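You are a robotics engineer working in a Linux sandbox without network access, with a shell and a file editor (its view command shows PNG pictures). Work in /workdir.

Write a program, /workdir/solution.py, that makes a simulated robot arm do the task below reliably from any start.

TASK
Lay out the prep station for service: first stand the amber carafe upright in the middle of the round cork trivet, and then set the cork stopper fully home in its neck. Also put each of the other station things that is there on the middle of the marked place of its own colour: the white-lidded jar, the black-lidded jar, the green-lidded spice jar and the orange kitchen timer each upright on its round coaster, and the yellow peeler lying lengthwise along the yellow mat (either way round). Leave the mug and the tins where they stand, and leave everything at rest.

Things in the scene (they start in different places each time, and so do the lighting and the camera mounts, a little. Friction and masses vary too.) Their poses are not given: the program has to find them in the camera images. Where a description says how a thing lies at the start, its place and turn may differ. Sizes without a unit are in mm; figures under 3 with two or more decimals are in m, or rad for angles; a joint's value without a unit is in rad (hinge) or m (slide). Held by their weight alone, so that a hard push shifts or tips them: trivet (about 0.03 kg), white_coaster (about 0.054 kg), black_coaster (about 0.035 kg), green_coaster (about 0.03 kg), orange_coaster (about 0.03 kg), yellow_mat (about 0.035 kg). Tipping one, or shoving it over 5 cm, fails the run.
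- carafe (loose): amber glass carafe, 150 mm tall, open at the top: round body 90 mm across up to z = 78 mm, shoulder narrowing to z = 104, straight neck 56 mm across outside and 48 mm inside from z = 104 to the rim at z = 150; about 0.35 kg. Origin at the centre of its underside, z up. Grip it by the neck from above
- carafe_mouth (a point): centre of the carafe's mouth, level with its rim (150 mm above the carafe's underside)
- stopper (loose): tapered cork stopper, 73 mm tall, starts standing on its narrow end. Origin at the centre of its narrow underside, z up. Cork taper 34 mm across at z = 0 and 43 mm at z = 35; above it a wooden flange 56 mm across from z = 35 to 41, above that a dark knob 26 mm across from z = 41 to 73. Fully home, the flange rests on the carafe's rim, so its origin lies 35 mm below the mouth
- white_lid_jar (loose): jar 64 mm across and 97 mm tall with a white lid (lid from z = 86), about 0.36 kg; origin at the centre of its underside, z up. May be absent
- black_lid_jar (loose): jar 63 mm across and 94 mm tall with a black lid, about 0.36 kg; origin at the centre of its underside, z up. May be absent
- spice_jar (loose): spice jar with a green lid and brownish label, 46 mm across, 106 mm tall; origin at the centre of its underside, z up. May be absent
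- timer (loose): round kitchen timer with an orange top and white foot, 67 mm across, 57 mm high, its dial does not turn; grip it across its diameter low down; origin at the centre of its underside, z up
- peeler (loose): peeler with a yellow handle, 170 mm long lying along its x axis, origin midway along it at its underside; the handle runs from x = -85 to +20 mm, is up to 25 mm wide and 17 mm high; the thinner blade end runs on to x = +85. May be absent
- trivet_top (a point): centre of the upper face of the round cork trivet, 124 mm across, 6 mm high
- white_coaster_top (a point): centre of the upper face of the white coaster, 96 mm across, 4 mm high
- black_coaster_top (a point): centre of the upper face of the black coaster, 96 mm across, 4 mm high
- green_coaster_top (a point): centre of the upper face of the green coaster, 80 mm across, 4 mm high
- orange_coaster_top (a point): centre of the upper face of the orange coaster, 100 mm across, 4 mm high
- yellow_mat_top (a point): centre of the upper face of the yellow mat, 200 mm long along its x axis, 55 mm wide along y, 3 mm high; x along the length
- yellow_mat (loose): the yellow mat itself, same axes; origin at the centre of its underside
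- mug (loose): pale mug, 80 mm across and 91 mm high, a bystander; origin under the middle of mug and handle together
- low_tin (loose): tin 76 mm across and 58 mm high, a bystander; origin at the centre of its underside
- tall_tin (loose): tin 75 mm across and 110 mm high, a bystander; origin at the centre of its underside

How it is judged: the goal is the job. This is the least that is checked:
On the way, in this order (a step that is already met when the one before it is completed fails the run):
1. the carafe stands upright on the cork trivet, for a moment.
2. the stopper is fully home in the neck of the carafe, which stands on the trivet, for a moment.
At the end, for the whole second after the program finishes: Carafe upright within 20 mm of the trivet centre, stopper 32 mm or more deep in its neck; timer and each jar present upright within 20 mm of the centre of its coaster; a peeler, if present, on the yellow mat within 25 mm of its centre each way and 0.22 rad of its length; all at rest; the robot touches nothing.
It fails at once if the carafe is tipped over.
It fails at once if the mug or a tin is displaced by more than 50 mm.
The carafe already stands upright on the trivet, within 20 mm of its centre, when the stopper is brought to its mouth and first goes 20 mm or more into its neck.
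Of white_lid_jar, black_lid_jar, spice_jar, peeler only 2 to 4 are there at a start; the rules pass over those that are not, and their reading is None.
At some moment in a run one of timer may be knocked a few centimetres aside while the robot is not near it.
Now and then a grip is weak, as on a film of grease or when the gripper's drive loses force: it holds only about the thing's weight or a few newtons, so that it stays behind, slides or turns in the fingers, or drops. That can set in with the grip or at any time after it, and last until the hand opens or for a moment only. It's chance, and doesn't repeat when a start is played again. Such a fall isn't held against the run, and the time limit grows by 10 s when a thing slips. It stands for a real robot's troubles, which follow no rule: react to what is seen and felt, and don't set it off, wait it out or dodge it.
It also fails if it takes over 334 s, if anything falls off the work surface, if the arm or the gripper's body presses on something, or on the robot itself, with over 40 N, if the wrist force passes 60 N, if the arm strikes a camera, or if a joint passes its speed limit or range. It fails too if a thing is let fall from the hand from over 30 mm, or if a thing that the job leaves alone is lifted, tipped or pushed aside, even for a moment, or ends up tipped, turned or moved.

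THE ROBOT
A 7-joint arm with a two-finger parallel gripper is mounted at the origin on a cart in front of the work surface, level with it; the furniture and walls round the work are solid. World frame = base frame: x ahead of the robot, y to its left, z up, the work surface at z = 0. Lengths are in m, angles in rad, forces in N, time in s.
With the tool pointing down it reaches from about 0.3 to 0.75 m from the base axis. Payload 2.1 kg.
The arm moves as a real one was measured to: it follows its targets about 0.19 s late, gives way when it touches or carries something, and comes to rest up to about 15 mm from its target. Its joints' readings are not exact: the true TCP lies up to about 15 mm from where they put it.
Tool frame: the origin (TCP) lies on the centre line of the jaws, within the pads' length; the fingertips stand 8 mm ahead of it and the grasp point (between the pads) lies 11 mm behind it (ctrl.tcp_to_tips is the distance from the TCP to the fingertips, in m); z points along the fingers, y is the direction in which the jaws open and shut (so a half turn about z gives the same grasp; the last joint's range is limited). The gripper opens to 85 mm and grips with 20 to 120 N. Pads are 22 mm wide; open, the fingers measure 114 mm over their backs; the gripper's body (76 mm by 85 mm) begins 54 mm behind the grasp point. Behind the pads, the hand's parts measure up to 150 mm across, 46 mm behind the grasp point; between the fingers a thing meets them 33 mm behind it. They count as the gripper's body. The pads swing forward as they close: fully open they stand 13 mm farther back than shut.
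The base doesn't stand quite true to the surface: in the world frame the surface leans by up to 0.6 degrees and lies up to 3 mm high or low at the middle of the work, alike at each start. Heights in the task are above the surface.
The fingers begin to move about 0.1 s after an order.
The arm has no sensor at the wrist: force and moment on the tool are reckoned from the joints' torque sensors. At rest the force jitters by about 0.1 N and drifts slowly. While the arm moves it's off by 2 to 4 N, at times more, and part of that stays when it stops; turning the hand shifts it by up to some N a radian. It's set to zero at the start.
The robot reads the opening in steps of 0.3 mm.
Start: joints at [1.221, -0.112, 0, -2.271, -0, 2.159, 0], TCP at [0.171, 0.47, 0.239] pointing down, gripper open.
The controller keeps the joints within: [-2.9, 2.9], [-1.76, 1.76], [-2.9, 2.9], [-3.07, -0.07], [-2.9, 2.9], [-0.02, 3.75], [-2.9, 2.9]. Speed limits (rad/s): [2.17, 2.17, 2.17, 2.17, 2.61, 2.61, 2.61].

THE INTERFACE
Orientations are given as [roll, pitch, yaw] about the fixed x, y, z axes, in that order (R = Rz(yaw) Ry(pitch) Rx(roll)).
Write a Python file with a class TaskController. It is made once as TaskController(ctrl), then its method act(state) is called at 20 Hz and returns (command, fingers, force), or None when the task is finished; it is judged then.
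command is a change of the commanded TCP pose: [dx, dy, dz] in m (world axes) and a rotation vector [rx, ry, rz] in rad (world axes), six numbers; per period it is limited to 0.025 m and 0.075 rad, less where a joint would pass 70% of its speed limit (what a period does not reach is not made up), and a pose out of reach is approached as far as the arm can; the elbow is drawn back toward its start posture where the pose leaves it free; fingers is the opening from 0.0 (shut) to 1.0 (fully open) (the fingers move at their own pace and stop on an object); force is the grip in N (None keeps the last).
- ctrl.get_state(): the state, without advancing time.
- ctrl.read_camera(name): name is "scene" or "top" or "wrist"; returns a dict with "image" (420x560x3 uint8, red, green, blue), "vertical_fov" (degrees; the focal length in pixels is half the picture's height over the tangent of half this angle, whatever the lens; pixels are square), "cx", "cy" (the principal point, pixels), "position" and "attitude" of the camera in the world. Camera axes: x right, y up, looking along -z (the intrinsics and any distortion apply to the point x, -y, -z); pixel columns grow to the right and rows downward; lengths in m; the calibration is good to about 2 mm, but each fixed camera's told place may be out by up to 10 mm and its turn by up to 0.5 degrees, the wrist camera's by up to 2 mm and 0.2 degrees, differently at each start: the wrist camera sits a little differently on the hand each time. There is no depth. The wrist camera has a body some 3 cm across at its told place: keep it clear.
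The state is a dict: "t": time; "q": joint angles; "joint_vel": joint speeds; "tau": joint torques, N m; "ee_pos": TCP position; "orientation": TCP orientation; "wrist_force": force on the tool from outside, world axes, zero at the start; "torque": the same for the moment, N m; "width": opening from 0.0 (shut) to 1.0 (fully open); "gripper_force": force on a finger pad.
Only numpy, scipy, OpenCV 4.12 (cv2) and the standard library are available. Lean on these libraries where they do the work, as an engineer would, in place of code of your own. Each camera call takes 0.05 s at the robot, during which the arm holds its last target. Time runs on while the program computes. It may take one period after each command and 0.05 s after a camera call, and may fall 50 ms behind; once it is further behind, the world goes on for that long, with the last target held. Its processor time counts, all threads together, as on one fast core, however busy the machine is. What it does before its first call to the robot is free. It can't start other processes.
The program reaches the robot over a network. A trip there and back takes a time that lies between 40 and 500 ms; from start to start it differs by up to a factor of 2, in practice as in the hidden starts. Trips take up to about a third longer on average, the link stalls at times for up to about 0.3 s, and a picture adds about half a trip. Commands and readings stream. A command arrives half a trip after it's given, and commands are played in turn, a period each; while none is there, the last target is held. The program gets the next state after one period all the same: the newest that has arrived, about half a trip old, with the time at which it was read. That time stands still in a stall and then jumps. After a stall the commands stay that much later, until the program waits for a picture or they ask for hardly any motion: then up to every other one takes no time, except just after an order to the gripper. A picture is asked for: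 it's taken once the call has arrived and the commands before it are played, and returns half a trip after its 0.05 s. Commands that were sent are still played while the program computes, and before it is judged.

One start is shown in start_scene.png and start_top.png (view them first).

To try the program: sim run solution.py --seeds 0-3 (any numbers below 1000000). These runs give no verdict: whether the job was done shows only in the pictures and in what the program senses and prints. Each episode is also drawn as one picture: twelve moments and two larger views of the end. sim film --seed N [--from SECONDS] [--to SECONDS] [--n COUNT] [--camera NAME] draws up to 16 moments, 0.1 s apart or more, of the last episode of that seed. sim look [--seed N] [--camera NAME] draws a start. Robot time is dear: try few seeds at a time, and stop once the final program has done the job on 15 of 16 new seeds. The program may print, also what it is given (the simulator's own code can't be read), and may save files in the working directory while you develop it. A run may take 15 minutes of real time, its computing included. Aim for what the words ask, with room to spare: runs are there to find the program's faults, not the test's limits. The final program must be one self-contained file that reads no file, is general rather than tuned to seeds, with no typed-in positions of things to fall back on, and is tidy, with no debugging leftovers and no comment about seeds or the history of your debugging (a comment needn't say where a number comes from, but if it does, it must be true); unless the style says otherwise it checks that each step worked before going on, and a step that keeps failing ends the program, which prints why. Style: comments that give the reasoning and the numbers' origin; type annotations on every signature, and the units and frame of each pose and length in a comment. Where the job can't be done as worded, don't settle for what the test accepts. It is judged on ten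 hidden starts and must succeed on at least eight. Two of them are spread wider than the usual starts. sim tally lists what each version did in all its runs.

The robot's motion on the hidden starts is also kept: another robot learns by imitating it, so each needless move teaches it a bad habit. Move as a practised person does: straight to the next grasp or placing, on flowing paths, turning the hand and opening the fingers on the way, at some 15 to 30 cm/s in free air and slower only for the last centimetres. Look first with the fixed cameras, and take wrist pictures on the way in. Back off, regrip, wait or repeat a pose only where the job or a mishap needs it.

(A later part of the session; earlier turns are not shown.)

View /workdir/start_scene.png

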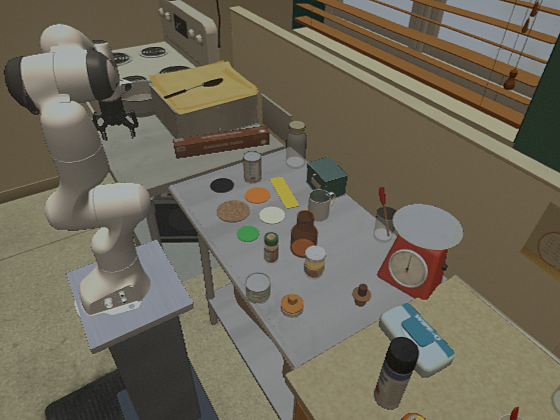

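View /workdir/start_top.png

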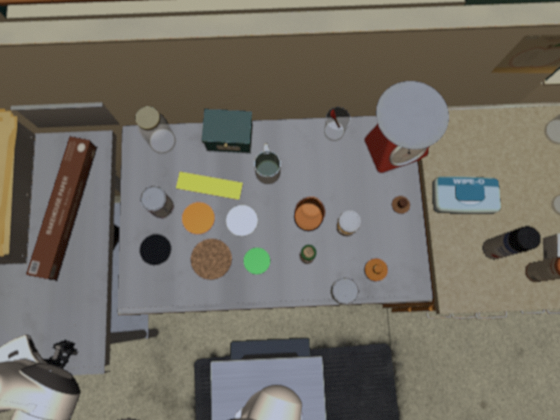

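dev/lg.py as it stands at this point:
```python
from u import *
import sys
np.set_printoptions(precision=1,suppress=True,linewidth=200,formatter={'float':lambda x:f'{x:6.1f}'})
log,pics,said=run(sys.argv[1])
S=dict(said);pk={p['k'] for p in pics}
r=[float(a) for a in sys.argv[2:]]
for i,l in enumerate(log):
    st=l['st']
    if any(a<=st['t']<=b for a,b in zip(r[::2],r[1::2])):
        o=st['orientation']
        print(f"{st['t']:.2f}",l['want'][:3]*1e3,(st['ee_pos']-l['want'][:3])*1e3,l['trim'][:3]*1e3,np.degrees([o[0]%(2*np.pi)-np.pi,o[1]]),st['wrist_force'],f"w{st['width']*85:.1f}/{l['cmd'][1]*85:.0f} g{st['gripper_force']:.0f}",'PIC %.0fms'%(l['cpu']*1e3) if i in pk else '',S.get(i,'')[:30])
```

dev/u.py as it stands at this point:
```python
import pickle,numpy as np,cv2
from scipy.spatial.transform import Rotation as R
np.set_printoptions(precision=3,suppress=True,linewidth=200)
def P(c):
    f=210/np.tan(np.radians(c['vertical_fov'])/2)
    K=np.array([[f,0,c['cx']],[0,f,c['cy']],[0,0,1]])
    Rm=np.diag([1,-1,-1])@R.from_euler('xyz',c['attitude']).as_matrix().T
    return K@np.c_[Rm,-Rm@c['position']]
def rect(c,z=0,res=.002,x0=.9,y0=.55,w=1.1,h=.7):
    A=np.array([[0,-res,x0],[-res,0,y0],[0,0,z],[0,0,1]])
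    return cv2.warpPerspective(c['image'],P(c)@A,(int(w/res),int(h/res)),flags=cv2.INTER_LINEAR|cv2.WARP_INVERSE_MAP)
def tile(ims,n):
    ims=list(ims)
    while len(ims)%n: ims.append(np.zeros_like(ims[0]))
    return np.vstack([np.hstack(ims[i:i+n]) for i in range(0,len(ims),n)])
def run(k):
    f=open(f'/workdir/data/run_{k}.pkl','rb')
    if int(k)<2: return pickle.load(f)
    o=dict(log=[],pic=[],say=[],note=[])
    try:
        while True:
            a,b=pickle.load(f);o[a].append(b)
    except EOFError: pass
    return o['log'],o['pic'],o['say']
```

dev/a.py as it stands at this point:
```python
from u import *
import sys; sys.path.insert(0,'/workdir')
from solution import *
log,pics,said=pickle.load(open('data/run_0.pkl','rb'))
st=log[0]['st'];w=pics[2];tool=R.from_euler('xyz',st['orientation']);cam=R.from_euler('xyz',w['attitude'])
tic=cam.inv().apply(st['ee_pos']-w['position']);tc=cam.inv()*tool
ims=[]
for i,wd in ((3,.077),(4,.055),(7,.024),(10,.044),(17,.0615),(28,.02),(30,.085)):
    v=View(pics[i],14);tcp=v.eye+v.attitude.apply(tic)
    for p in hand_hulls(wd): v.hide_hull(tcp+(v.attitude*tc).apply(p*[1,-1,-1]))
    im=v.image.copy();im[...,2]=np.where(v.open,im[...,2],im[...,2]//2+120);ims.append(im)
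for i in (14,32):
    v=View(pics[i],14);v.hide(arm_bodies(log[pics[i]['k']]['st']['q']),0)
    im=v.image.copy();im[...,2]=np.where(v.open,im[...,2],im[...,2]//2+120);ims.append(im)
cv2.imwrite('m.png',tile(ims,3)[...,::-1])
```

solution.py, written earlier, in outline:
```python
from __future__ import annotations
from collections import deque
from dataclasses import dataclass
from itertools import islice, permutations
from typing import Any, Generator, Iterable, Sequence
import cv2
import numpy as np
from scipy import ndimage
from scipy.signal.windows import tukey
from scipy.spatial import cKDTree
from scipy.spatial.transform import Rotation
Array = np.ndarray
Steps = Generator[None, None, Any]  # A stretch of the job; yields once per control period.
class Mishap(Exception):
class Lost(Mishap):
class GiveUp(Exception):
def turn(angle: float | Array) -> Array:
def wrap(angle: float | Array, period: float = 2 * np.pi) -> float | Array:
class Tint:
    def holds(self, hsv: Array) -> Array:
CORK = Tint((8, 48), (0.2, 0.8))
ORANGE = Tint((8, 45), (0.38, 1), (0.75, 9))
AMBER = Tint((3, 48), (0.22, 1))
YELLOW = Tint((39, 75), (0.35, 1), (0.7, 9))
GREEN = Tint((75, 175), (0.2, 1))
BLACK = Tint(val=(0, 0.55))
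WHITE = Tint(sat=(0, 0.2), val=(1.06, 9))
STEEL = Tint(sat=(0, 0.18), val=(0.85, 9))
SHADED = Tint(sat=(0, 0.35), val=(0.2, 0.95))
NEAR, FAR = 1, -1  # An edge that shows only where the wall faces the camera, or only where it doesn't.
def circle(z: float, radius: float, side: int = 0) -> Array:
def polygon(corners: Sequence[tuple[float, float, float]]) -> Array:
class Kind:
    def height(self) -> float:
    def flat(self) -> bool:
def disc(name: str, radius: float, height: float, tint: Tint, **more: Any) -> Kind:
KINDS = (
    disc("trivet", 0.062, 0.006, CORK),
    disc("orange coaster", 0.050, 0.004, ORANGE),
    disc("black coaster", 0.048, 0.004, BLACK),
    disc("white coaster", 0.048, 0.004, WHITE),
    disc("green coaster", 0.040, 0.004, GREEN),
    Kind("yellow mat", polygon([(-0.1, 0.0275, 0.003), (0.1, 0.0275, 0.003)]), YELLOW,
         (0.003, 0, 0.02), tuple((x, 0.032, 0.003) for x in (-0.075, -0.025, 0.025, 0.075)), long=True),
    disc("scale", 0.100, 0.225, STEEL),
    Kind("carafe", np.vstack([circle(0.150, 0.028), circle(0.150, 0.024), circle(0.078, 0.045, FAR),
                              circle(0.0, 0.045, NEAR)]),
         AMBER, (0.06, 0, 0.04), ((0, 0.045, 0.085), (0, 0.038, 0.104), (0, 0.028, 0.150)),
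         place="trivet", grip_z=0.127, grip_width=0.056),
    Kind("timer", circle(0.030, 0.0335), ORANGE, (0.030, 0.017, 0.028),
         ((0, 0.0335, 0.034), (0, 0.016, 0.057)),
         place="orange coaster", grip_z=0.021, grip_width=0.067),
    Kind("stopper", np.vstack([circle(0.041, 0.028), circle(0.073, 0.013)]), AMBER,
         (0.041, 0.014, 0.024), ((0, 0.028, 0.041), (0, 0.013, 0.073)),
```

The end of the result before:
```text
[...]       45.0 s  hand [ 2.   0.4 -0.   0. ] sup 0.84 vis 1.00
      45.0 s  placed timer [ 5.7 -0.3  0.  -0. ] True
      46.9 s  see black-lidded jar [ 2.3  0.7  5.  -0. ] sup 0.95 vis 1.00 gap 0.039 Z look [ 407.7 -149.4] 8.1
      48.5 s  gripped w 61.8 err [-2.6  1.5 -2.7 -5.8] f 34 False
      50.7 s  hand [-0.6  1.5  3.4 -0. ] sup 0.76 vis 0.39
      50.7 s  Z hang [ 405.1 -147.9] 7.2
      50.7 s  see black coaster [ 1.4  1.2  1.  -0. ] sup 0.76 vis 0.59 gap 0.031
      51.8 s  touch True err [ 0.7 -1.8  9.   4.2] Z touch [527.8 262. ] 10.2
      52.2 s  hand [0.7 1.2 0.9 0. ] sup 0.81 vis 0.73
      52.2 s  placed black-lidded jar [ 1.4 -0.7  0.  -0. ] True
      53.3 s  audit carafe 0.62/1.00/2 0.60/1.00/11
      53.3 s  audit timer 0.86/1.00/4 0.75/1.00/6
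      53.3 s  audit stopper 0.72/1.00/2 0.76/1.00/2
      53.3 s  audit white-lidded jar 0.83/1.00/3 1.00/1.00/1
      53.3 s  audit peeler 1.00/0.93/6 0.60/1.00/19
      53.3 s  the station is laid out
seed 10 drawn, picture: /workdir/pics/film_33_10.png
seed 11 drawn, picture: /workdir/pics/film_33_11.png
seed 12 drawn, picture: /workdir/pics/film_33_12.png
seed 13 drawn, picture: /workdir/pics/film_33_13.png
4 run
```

```bash
cd /workdir; python3 dev/lg.py 2 16.3 18.6 20.8 22.6 | cut -c1-150; cat > dev/a.py <<'E'
from u import *
import sys; sys.path.insert(0,'/workdir')
from solution import *
K={k.name:k for k in KINDS}
ims=[]
def show(r,t,n,pose):
    log,pics,said=run(r);p=min((p for p in pics if p['name']=='wrist'),key=lambda p:abs(p['t']-t))
    v=View(p,14);k=K[n];s=v.fit(k,np.array(pose),.01,12);s=v.fit(k,s.pose,.01);print(n,s)
    S=3;im=cv2.resize(v.image,None,fx=S,fy=S,interpolation=cv2.INTER_CUBIC)
    for e in v.edges: im[int(e[1]*S+1.5),int(e[0]*S+1.5)]=(0,255,255)
    pp=v.project(placed(k.outline[:,:3],s.pose))*S+1
    for p in pp: cv2.circle(im,tuple(p.astype(int)),1,(255,0,255),-1)
    ims.append(cv2.getRectSubPix(im,(640,760),tuple(pp.mean(0))))
show(2,5.3,'carafe',(.401,-.397,0,0));show(2,13.3,'carafe',(.438,.3156,.010,0));show(2,16.4,'stopper',(.436,-.170,-.004,0))
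show(2,20.9,'carafe',(.441,.317,.006,0));show(3,19.9,'stopper',(.678,.111,.128,0));show(3,10.6,'carafe',(.676,.109,.016,0))
cv2.imwrite('m.png',tile(ims,3)[...,::-1])
E
python3 dev/a.py
```

View /workdir/m.png

```text
16.31 [ 433.4 -162.0  139.0] [   2.5  116.0   50.9] [  -6.0   -0.3    4.5] [   0.3    0.1] [  -0.4   -0.7    1.0] w46.9/47 g0  
16.35 [ 433.3 -165.0  130.1] [   1.6  108.7   59.8] [  -6.0   -0.3    4.5] [   0.3    0.0] [   0.4   -0.7    1.9] w46.9/47 g0  
16.42 [ 433.4 -165.1  125.4] [  -0.2   92.5   64.4] [  -6.0   -0.3    4.5] [   0.3   -0.1] [  -1.9    0.4    0.9] w46.9/47 g0 PIC 27ms see stopper [ 2
16.88 [ 433.6 -165.6  119.2] [  -9.0    1.6   28.6] [  -5.2   -0.4    3.6] [  -0.3   -0.5] [  -1.2   -0.4   -0.6] w46.9/47 g0  
16.95 [ 434.1 -166.5  111.5] [ -10.3    0.5   27.9] [  -4.3   -0.4    2.7] [  -0.1   -0.1] [  -0.2   -1.7   -1.1] w46.9/47 g0  
16.98 [ 434.6 -167.6  104.0] [ -11.1    1.4   32.4] [  -3.5   -0.3    1.8] [  -0.1    0.1] [  -0.4   -0.0   -0.9] w46.9/47 g0  
17.04 [ 435.2 -168.8   97.4] [ -11.7    2.3   35.8] [  -2.6   -0.1    1.1] [   0.0    0.4] [  -0.7   -0.7    0.3] w46.9/47 g0  
17.10 [ 435.6 -169.6   91.8] [ -11.8    2.8   40.2] [  -1.7    0.0    0.5] [   0.0    0.5] [  -1.3   -0.9    0.3] w46.9/47 g0  
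17.13 [ 435.9 -170.1   87.1] [ -11.7    3.3   44.7] [  -0.9    0.1   -0.1] [   0.0    0.5] [  -1.4   -1.9    0.4] w46.9/47 g0  
17.20 [ 435.9 -170.3   83.4] [ -10.7    3.9   48.3] [  -0.1    0.1   -0.7] [   0.1    0.3] [  -0.7   -1.4    1.1] w46.9/47 g0  
17.25 [ 435.9 -170.3   80.7] [  -9.2    4.3   50.0] [   0.5    0.1   -1.1] [   0.1   -0.0] [  -2.0   -0.8    0.4] w46.9/47 g0  
17.29 [ 435.9 -170.3   76.5] [  -7.7    4.6   52.2] [   0.9    0.1   -1.4] [   0.1   -0.3] [  -2.1   -0.8    2.1] w46.9/47 g0  
17.35 [ 435.9 -170.3   70.8] [  -5.4    4.7   53.2] [   1.2    0.1   -1.9] [   0.0   -0.6] [  -0.8    0.4    0.9] w46.9/47 g0  
17.39 [ 435.9 -170.3   65.1] [  -4.0    4.6   54.3] [   1.4    0.1   -1.9] [  -0.0   -0.7] [  -0.2   -1.3    1.6] w46.9/47 g0  
17.44 [ 435.9 -170.3   60.4] [  -2.7    4.4   52.3] [   1.5   -0.1   -2.7] [  -0.0   -0.8] [  -0.5    0.3    1.0] w46.9/47 g0  
17.50 [ 435.9 -170.3   56.6] [  -1.9    4.1   47.7] [   1.6   -0.3   -3.3] [   0.0   -0.8] [  -0.1   -0.5    0.3] w46.9/47 g0  
17.55 [ 435.9 -170.3   53.9] [  -1.7    3.8   43.2] [   1.7   -0.6   -3.8] [   0.0   -0.7] [   0.6    0.2   -0.1] w46.9/47 g0  
17.60 [ 435.9 -170.3   52.2] [  -1.8    3.5   38.2] [   1.9   -0.9   -4.1] [   0.1   -0.5] [   2.7    0.1   -0.6] w46.9/47 g0  
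17.65 [ 435.9 -170.3   51.2] [  -1.8    3.4   33.3] [   2.0   -1.2   -4.2] [   0.1   -0.4] [   0.7    1.2   -0.3] w46.9/47 g0  
17.70 [ 435.9 -170.3   51.2] [  -1.6    3.2   27.8] [   2.2   -1.5   -4.2] [   0.1   -0.3] [  -1.2   -0.2   -0.3] w46.9/47 g0  
17.75 [ 435.9 -170.3   51.2] [  -1.3    3.1   22.7] [   2.3   -1.8   -4.2] [   0.1   -0.3] [  -0.6    0.6    1.2] w46.9/47 g0  
17.80 [ 435.9 -170.3   51.2] [  -1.1    3.0   17.6] [   2.4   -2.0   -4.2] [   0.1   -0.2] [   0.0    0.4    1.4] w46.9/47 g0  
17.82 [ 435.9 -170.3   51.2] [  -1.0    2.9   15.2] [   2.5   -2.3   -4.2] [   0.1   -0.2] [  -0.5   -1.1    0.5] w46.9/47 g0  
17.89 [ 435.9 -170.3   51.2] [  -1.0    2.5    9.0] [   2.6   -2.5   -4.2] [   0.1   -0.0] [  -1.2   -0.7    0.8] w46.9/47 g0  
17.95 [ 435.9 -170.3   51.2] [  -1.0    2.0    4.5] [   2.7   -2.7   -4.2] [   0.1    0.1] [  -0.7    0.3   -0.2] w46.9/0 g0  
18.00 [ 435.9 -170.3   51.2] [  -0.7    1.4    1.5] [   2.7   -2.7   -4.2] [   0.0    0.2] [  -8.0    4.5   36.5] w46.9/0 g21 PIC 21ms 
18.34 [ 435.9 -170.3   51.2] [   5.4   -0.3    3.8] [   2.7   -2.7   -4.2] [  -0.2   -0.2] [  -3.1    1.9    8.6] w32.7/0 g5  
18.42 [ 435.9 -170.3   51.2] [   6.8   -0.5    4.6] [   2.7   -2.7   -4.2] [  -0.3   -0.3] [  -1.3   -0.1    1.9] w25.0/0 g29  
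18.46 [ 435.9 -170.3   51.5] [   6.9   -0.6    4.3] [   2.1   -2.6   -4.6] [  -0.3   -0.3] [  -2.7    1.1    6.0] w25.0/0 g30  gripped w 25.0 err [ 6.
18.52 [ 435.9 -170.3   52.6] [   6.8   -0.6    3.1] [   1.4   -2.6   -5.0] [  -0.3   -0.3] [  -2.7    1.2    7.5] w25.0/0 g31  
18.54 [ 435.9 -170.3   55.0] [   6.8   -0.5    0.7] [   0.8   -2.5   -5.4] [  -0.3   -0.3] [  -2.7    1.1    7.7] w25.0/0 g31  
18.54 [ 435.9 -170.3   59.0] [   6.8   -0.5   -3.3] [   0.2   -2.5   -5.8] [  -0.3   -0.3] [  -2.7    1.1    7.7] w25.0/0 g31  
18.54 [ 435.9 -170.3   64.7] [   6.8   -0.5   -9.0] [  -0.4   -2.4   -6.2] [  -0.3   -0.3] [  -2.7    1.1    7.7] w25.0/0 g31  
20.82 [ 443.9  307.3  272.8] [ -13.4 -119.9    0.7] [  -5.7   -1.7   -2.4] [   0.3    0.1] [  -1.3   -1.4   -0.1] w25.0/0 g30  
20.87 [ 444.0  312.6  268.4] [ -13.3 -112.4    5.2] [  -5.7   -1.7   -2.4] [   0.4    0.1] [  -1.5   -0.6    0.3] w25.0/0 g30  
20.91 [ 444.1  312.7  265.1] [ -13.2 -101.7    8.7] [  -5.7   -1.7   -2.4] [   0.5    0.1] [  -0.2    0.1   -0.7] w25.0/0 g30 PIC 63ms see carafe [ 3.
21.32 [ 444.3  313.2  260.6] [ -11.4   -8.1   11.4] [  -4.8   -1.0   -2.7] [   1.3   -0.1] [  -0.3    0.5   -1.1] w25.0/0 g30  
21.40 [ 444.7  314.1  256.1] [ -11.0   -3.9   12.7] [  -3.9   -0.8   -3.1] [   1.3    0.2] [  -1.4    0.1    0.4] w25.0/0 g30  
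21.45 [ 445.3  315.4  251.6] [ -10.7   -4.0   15.4] [  -3.1   -0.7   -3.2] [   1.3    0.3] [  -0.0    0.1    0.6] w25.0/0 g30  
21.49 [ 445.9  316.9  247.1] [ -10.6   -5.2   18.8] [  -2.3   -0.6   -3.3] [   1.3    0.4] [  -0.7   -0.3   -1.1] w25.0/0 g30  
21.55 [ 446.5  318.2  242.6] [ -10.3   -6.4   22.4] [  -1.6   -0.5   -3.3] [   1.3    0.5] [  -1.3    0.0    0.5] w25.0/0 g30  
21.60 [ 446.9  319.1  238.1] [ -10.2   -7.7   26.2] [  -0.9   -0.4   -3.3] [   1.2    0.6] [  -2.7    0.0   -0.2] w25.0/0 g30  
21.65 [ 447.2  319.6  233.6] [  -9.7   -9.0   29.7] [  -0.3   -0.2   -3.3] [   1.0    0.6] [  -1.6    1.3   -0.1] w25.0/0 g30  
21.70 [ 447.2  319.7  229.1] [  -8.5   -9.8   32.6] [   0.1    0.0   -3.3] [   0.7    0.5] [  -1.3    0.8    1.1] w25.0/0 g30  
21.74 [ 447.2  319.7  224.8] [  -7.3  -10.1   35.1] [   0.5    0.3   -3.3] [   0.6    0.5] [  -0.6    0.2    1.3] w25.0/0 g30  
21.80 [ 447.2  319.7  221.5] [  -5.5   -9.9   35.0] [   0.7    0.6   -3.3] [   0.4    0.4] [  -1.3   -0.4    1.6] w25.0/0 g30  
21.85 [ 447.2  319.7  217.0] [  -3.9   -9.2   35.7] [   0.9    0.9   -3.3] [   0.2    0.4] [  -1.9   -0.9    0.7] w25.0/0 g30  
21.90 [ 447.2  319.7  212.5] [  -2.3   -8.1   35.9] [   0.9    1.3   -3.3] [   0.1    0.4] [  -0.6   -0.0    1.4] w25.0/0 g30  
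21.93 [ 447.2  319.7  208.0] [  -1.4   -7.3   37.3] [   0.9    1.5   -3.3] [   0.0    0.4] [  -0.6    0.1    0.5] w25.0/0 g30  
22.00 [ 447.2  319.7  203.5] [   0.3   -5.5   35.3] [   0.9    1.9   -3.3] [  -0.1    0.3] [  -0.9    0.2    0.8] w25.0/0 g30  
22.04 [ 447.2  319.7  199.0] [   1.3   -4.4   35.7] [   0.7    2.1   -3.3] [  -0.2    0.4] [  -0.6    0.6    0.6] w25.0/0 g30  
22.09 [ 447.2  319.7  194.5] [   2.3   -3.2   35.4] [   0.5    2.4   -3.3] [  -0.2    0.4] [   0.8   -0.3   -0.6] w25.0/0 g30  
22.15 [ 447.2  319.7  190.0] [   3.2   -2.2   34.4] [   0.3    2.6   -3.3] [  -0.2    0.4] [  -0.4   -0.5    0.7] w25.0/0 g30  
22.19 [ 447.2  319.7  186.1] [   3.7   -1.6   34.4] [  -0.1    2.7   -3.3] [  -0.2    0.4] [   0.2   -0.1   -0.6] w25.0/0 g30  
22.25 [ 447.2  319.7  183.3] [   4.2   -0.9   32.1] [  -0.5    2.8   -3.3] [  -0.3    0.3] [   0.6    0.5   -1.1] w25.0/0 g30  
22.29 [ 447.2  319.7  181.5] [   5.6   -0.0   32.6] [  -1.0    2.8   -3.3] [  -0.3    0.1] [   0.1    1.2    8.1] w25.0/0 g31  
22.29 [ 447.2  319.7  180.3] [   5.6   -0.0   33.9] [  -1.5    2.8   -3.3] [  -0.3    0.1] [   0.1    1.2    8.1] w25.0/0 g31  
22.38 [ 447.2  319.7  197.3] [   7.0    1.0   17.1] [  -1.5    2.8   -3.3] [  -0.3   -0.3] [  -2.1   -2.2   13.1] w25.0/0 g32  touch True err [ 7.  1.
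22.43 [ 447.2  319.7  214.4] [   7.8    1.6   -0.1] [  -1.5    2.8   -3.3] [  -0.3   -0.6] [  -0.8   -2.0   15.8] w25.0/0 g33  
carafe Sighting(pose=array([ 0.402, -0.397, -0.002,  0.   ]), support=0.5625, in_view=1.0)
carafe Sighting(pose=array([ 0.438,  0.316,  0.013, -0.   ]), support=0.65625, in_view=1.0)
stopper Sighting(pose=array([ 0.438, -0.17 , -0.01 ,  0.   ]), support=0.7578125, in_view=1.0)
carafe Sighting(pose=array([0.442, 0.317, 0.003, 0.   ]), support=0.390625, in_view=1.0)
stopper Sighting(pose=array([0.678, 0.111, 0.128, 0.   ]), support=0.5078125, in_view=1.0)
carafe Sighting(pose=array([ 0.676,  0.109,  0.016, -0.   ]), support=0.59375, in_view=1.0)
```

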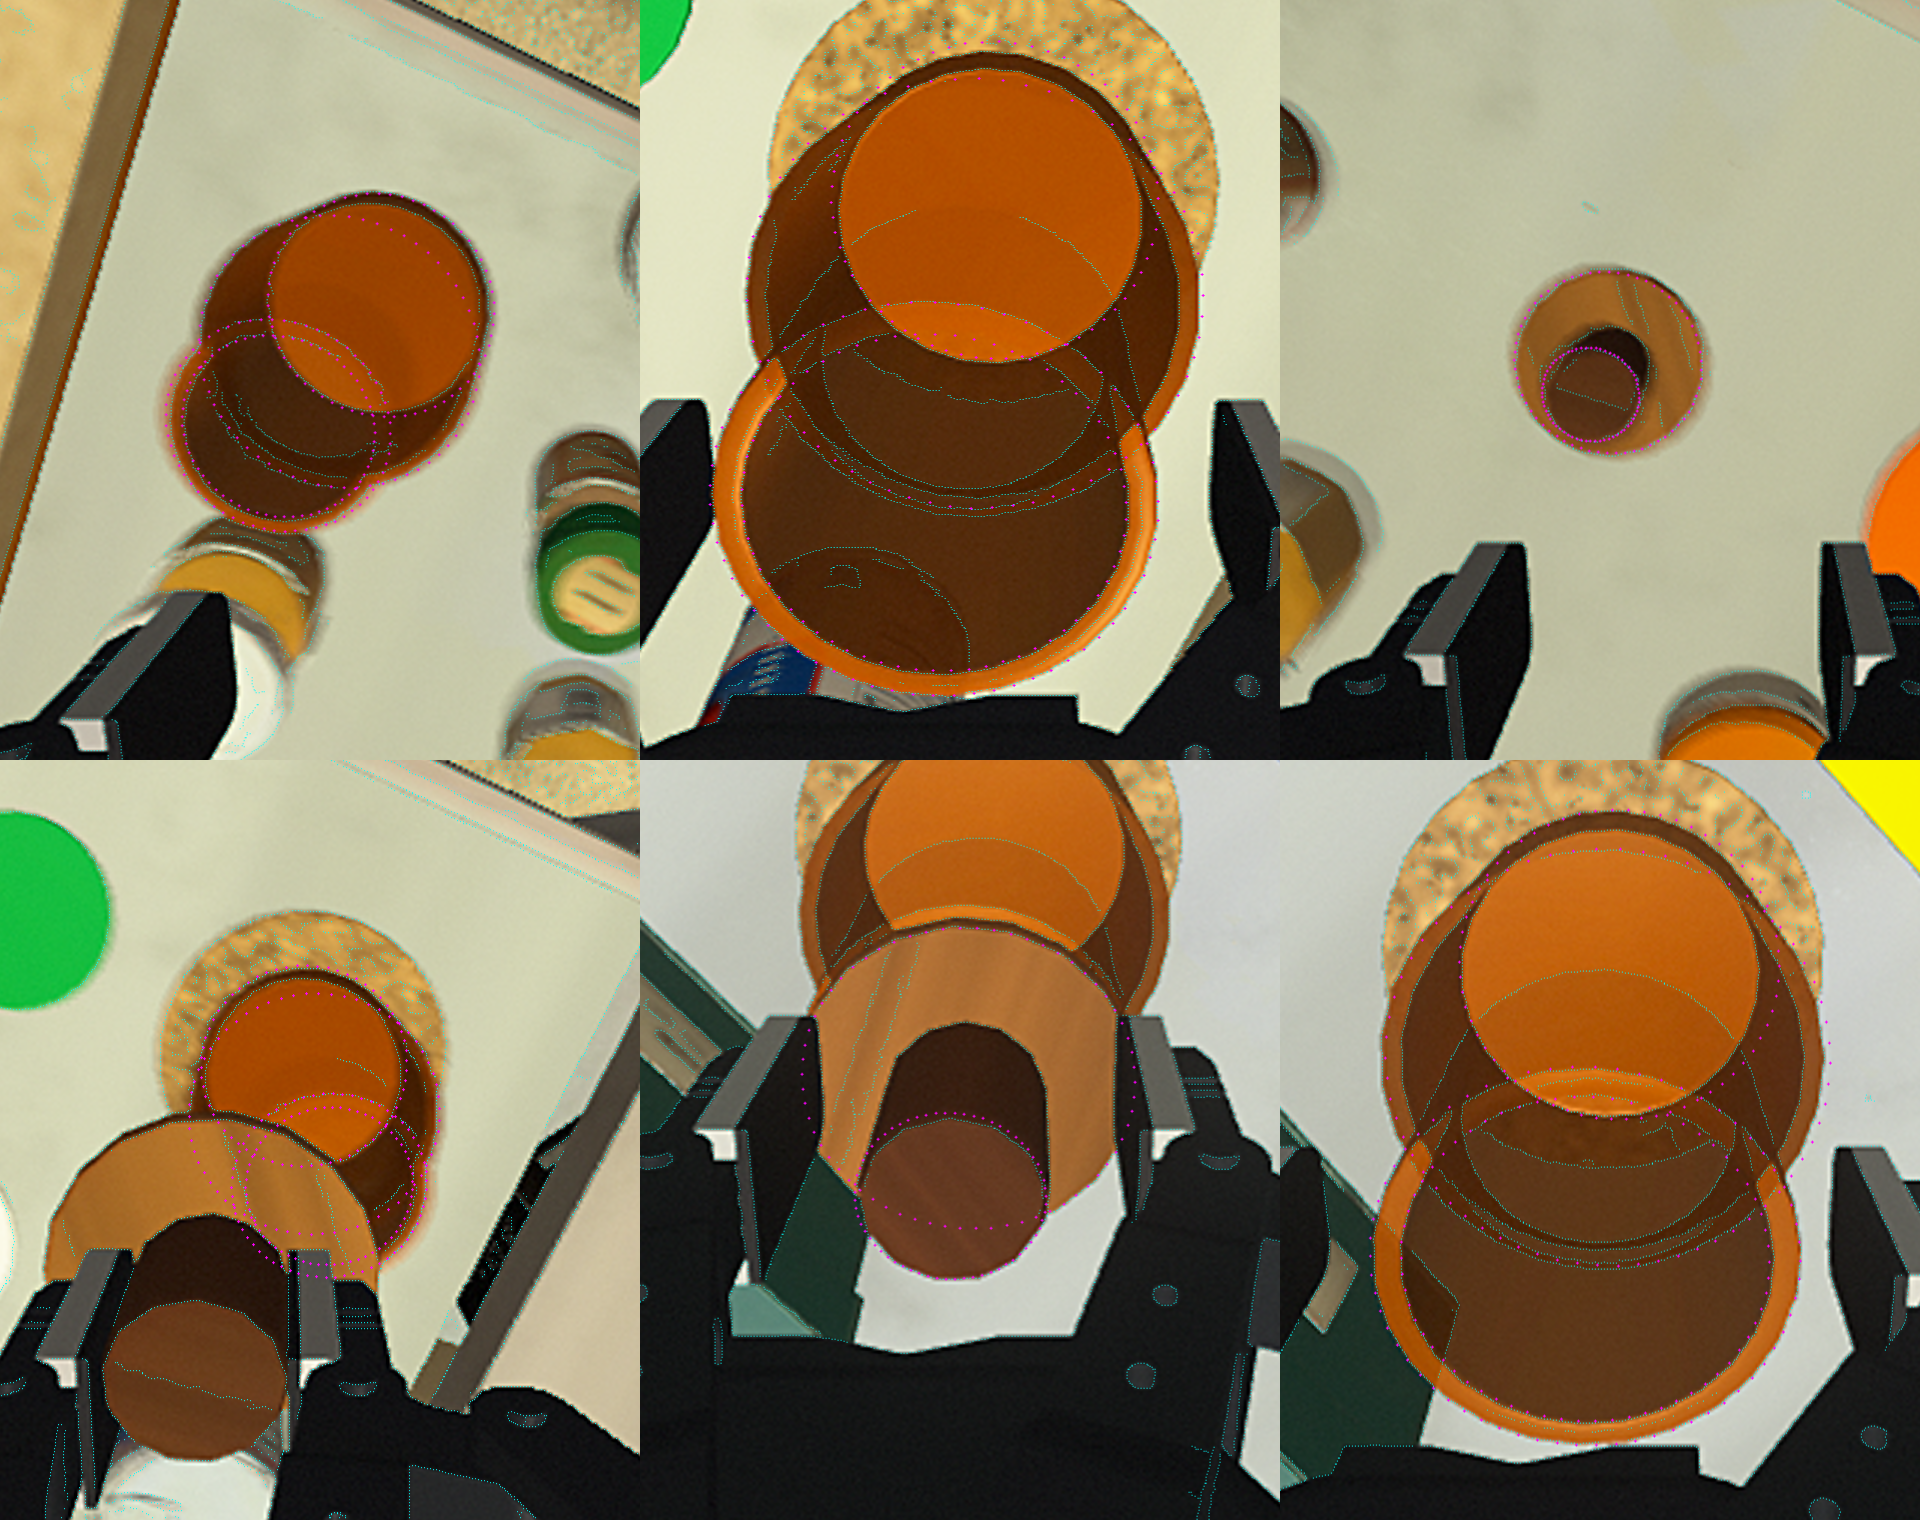

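```bash
cd /workdir; cat > dev/cal.py <<'E'
from u import *
import sys,re; sys.path.insert(0,'/workdir')
from solution import *
from dataclasses import replace
np.set_printoptions(precision=1)
K={k.name:k for k in KINDS}
def hand(pics,log,p):
    st=log[0]['st'];w=pics[2];tool=R.from_euler('xyz',st['orientation']);cam=R.from_euler('xyz',w['attitude'])
    v=View(p,14);tcp=v.eye+v.attitude.apply(cam.inv().apply(st['ee_pos']-w['position']));t=v.attitude*cam.inv()*tool
    for q in hand_hulls(log[min(p['k'],len(log)-1)]['cmd'][1]*.085 if not p['load'] else K[p['load']].grip_width): v.hide_hull(tcp+t.apply(q*[1,-1,-1]))
    v.reveal_bright();return v,tcp,t
if __name__=='__main__':
  ims=[]
  for r in (3,4,5):
    log,pics,said=run(r)
    for k,t in said:
        if t.startswith('placed'):
            n=t[7:t.index('[')].strip();p=[p for p in pics if p['k']==k and p['name']=='wrist'][0];v,tcp,tool=hand(pics,log,p);kind=K[n]
            pl=K[kind.place if n!='stopper' else 'trivet']
            if n=='peeler': continue
            s=v.search(replace(pl,tint=Tint()),Window(tcp[:2],(.02,.02),.001),.007,.02,tries=1)[0];s=v.fit(pl,s.pose,.05)
            base=s.pose[2]+pl.height+(.115 if n=='stopper' else 0)
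            out=[]
            for z,rad,side in np.unique(np.c_[kind.outline[:,2],np.hypot(*kind.outline[:,:2].T),kind.outline[:,5]].round(5),axis=0):
                best=[]
                for dr in np.arange(-.002,.0021,.0002):
                    kk=replace(kind,outline=circle(z,rad+dr,side),tint=Tint())
                    f=max((v.fit(kk,np.r_[tcp[:2]+d,base,0],1e-5,8) for d in ([0,0],[.003,0],[-.003,0],[0,.003],[0,-.003])),key=lambda f:f.support);best.append((f.support,rad+dr))
                b=np.array(best);w=np.maximum(b[:,0]-.85*b[:,0].max(),0)
                out.append(f'z{z*1e3:.0f} r{rad*1e3:.1f}->{np.average(b[:,1],weights=w)*1e3:.2f}({b[:,0].max():.2f})')
            print(r,n[:6],f'floor {s.pose[2]*1e3:.1f} ({s.support:.2f},{s.in_view:.2f}) depth {(base+kind.height-tcp[2])*1e3:.0f}',*out)
        if t.startswith('see peeler'):
            p=[p for p in pics if p['k']==k and p['name']=='wrist'][0];v,tcp,tool=hand(pics,log,p)
            s=v.search(K['peeler'],Window(tcp[:2],(.05,.05),.001),.009,1e-4)[0]
            g=np.mgrid[-.02:.02:.0001,-.095:.095:.0001];pts=placed(np.stack([g[1],g[0],0*g[0]+.009],-1),s.pose);uv=v.project(pts).astype('f4')
            im=cv2.remap(v.image,uv[...,0],uv[...,1],cv2.INTER_CUBIC)
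            for q in K['peeler'].outline: cv2.circle(im,(int((q[0]+.095)*1e4),int((q[1]+.02)*1e4)),3,(255,0,255),-1)
            im[:,50::100]=0;im[::50]//=2
            ims.append(im)
  cv2.imwrite('m.png',np.vstack(ims)[...,::-1])
E
python3 dev/cal.py | sort -k2,2 -s
```

View /workdir/m.png

```text
3 black- floor 7.9 (0.72,1.00) depth 25 z83 r31.5->31.30(0.83) z92 r31.0->31.84(0.96)
4 black- floor 6.5 (0.69,1.00) depth 29 z83 r31.5->30.82(0.78) z92 r31.0->31.91(0.89)
5 black- floor 7.0 (0.66,1.00) depth 21 z83 r31.5->32.56(0.91) z92 r31.0->31.85(0.97)
3 carafe floor 9.5 (0.77,1.00) depth 24 z0 r45.0->45.04(1.00) z78 r45.0->44.92(0.93) z150 r24.0->24.50(0.88) z150 r28.0->28.08(0.94)
4 carafe floor 8.1 (0.58,1.00) depth 25 z0 r45.0->45.00(1.00) z78 r45.0->43.85(0.84) z150 r24.0->24.71(0.84) z150 r28.0->28.23(0.94)
5 carafe floor 5.0 (0.69,1.00) depth 31 z0 r45.0->44.90(1.00) z78 r45.0->44.16(0.82) z150 r24.0->24.64(0.84) z150 r28.0->28.15(0.91)
4 spice  floor 7.7 (0.70,1.00) depth 22 z105 r22.5->22.53(0.97) z106 r14.0->14.20(0.81)
5 spice  floor 5.7 (0.73,1.00) depth 28 z105 r22.5->22.59(0.93) z106 r14.0->14.30(0.80)
3 stoppe floor 9.7 (0.61,1.00) depth 25 z41 r28.0->28.79(0.60) z73 r13.0->12.19(0.94)
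4 stoppe floor 7.1 (0.58,1.00) depth 16 z41 r28.0->28.01(0.71) z73 r13.0->12.41(0.95)
5 stoppe floor 3.3 (0.62,1.00) depth 19 z41 r28.0->28.16(0.73) z73 r13.0->12.40(0.91)
3 timer floor 6.0 (0.60,0.98) depth 42 z30 r33.5->33.10(0.88)
4 timer floor 6.7 (0.66,0.97) depth 34 z30 r33.5->32.80(0.86)
5 timer floor 5.0 (0.72,1.00) depth 37 z30 r33.5->32.94(0.75)
5 timer floor 4.5 (0.58,0.97) depth 37 z30 r33.5->32.83(0.83)
3 white- floor 5.3 (0.70,1.00) depth 19 z95 r30.5->32.09(0.95)
4 white- floor 7.0 (0.67,1.00) depth 21 z95 r30.5->31.95(0.87)
5 white- floor 5.6 (0.67,1.00) depth 21 z95 r30.5->31.04(0.57)
```

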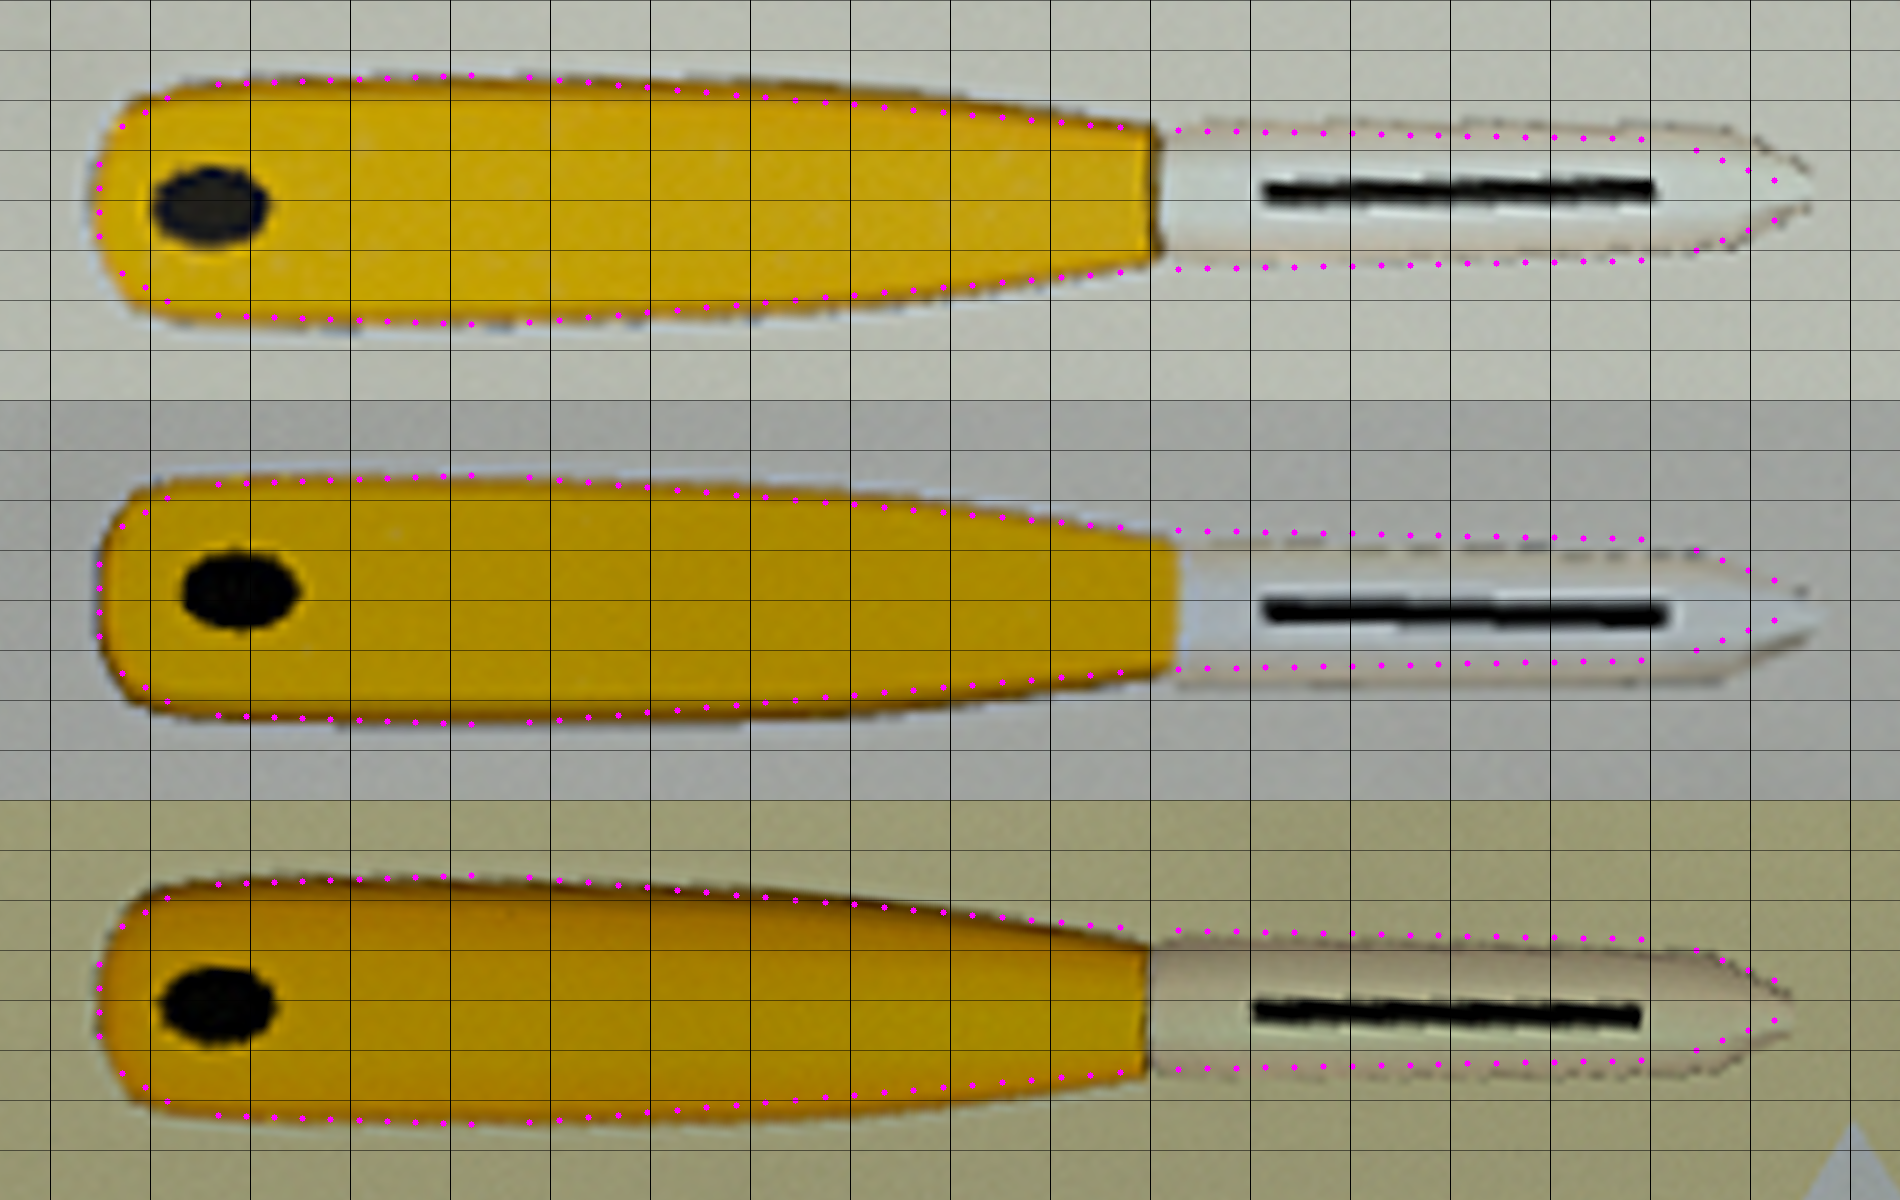

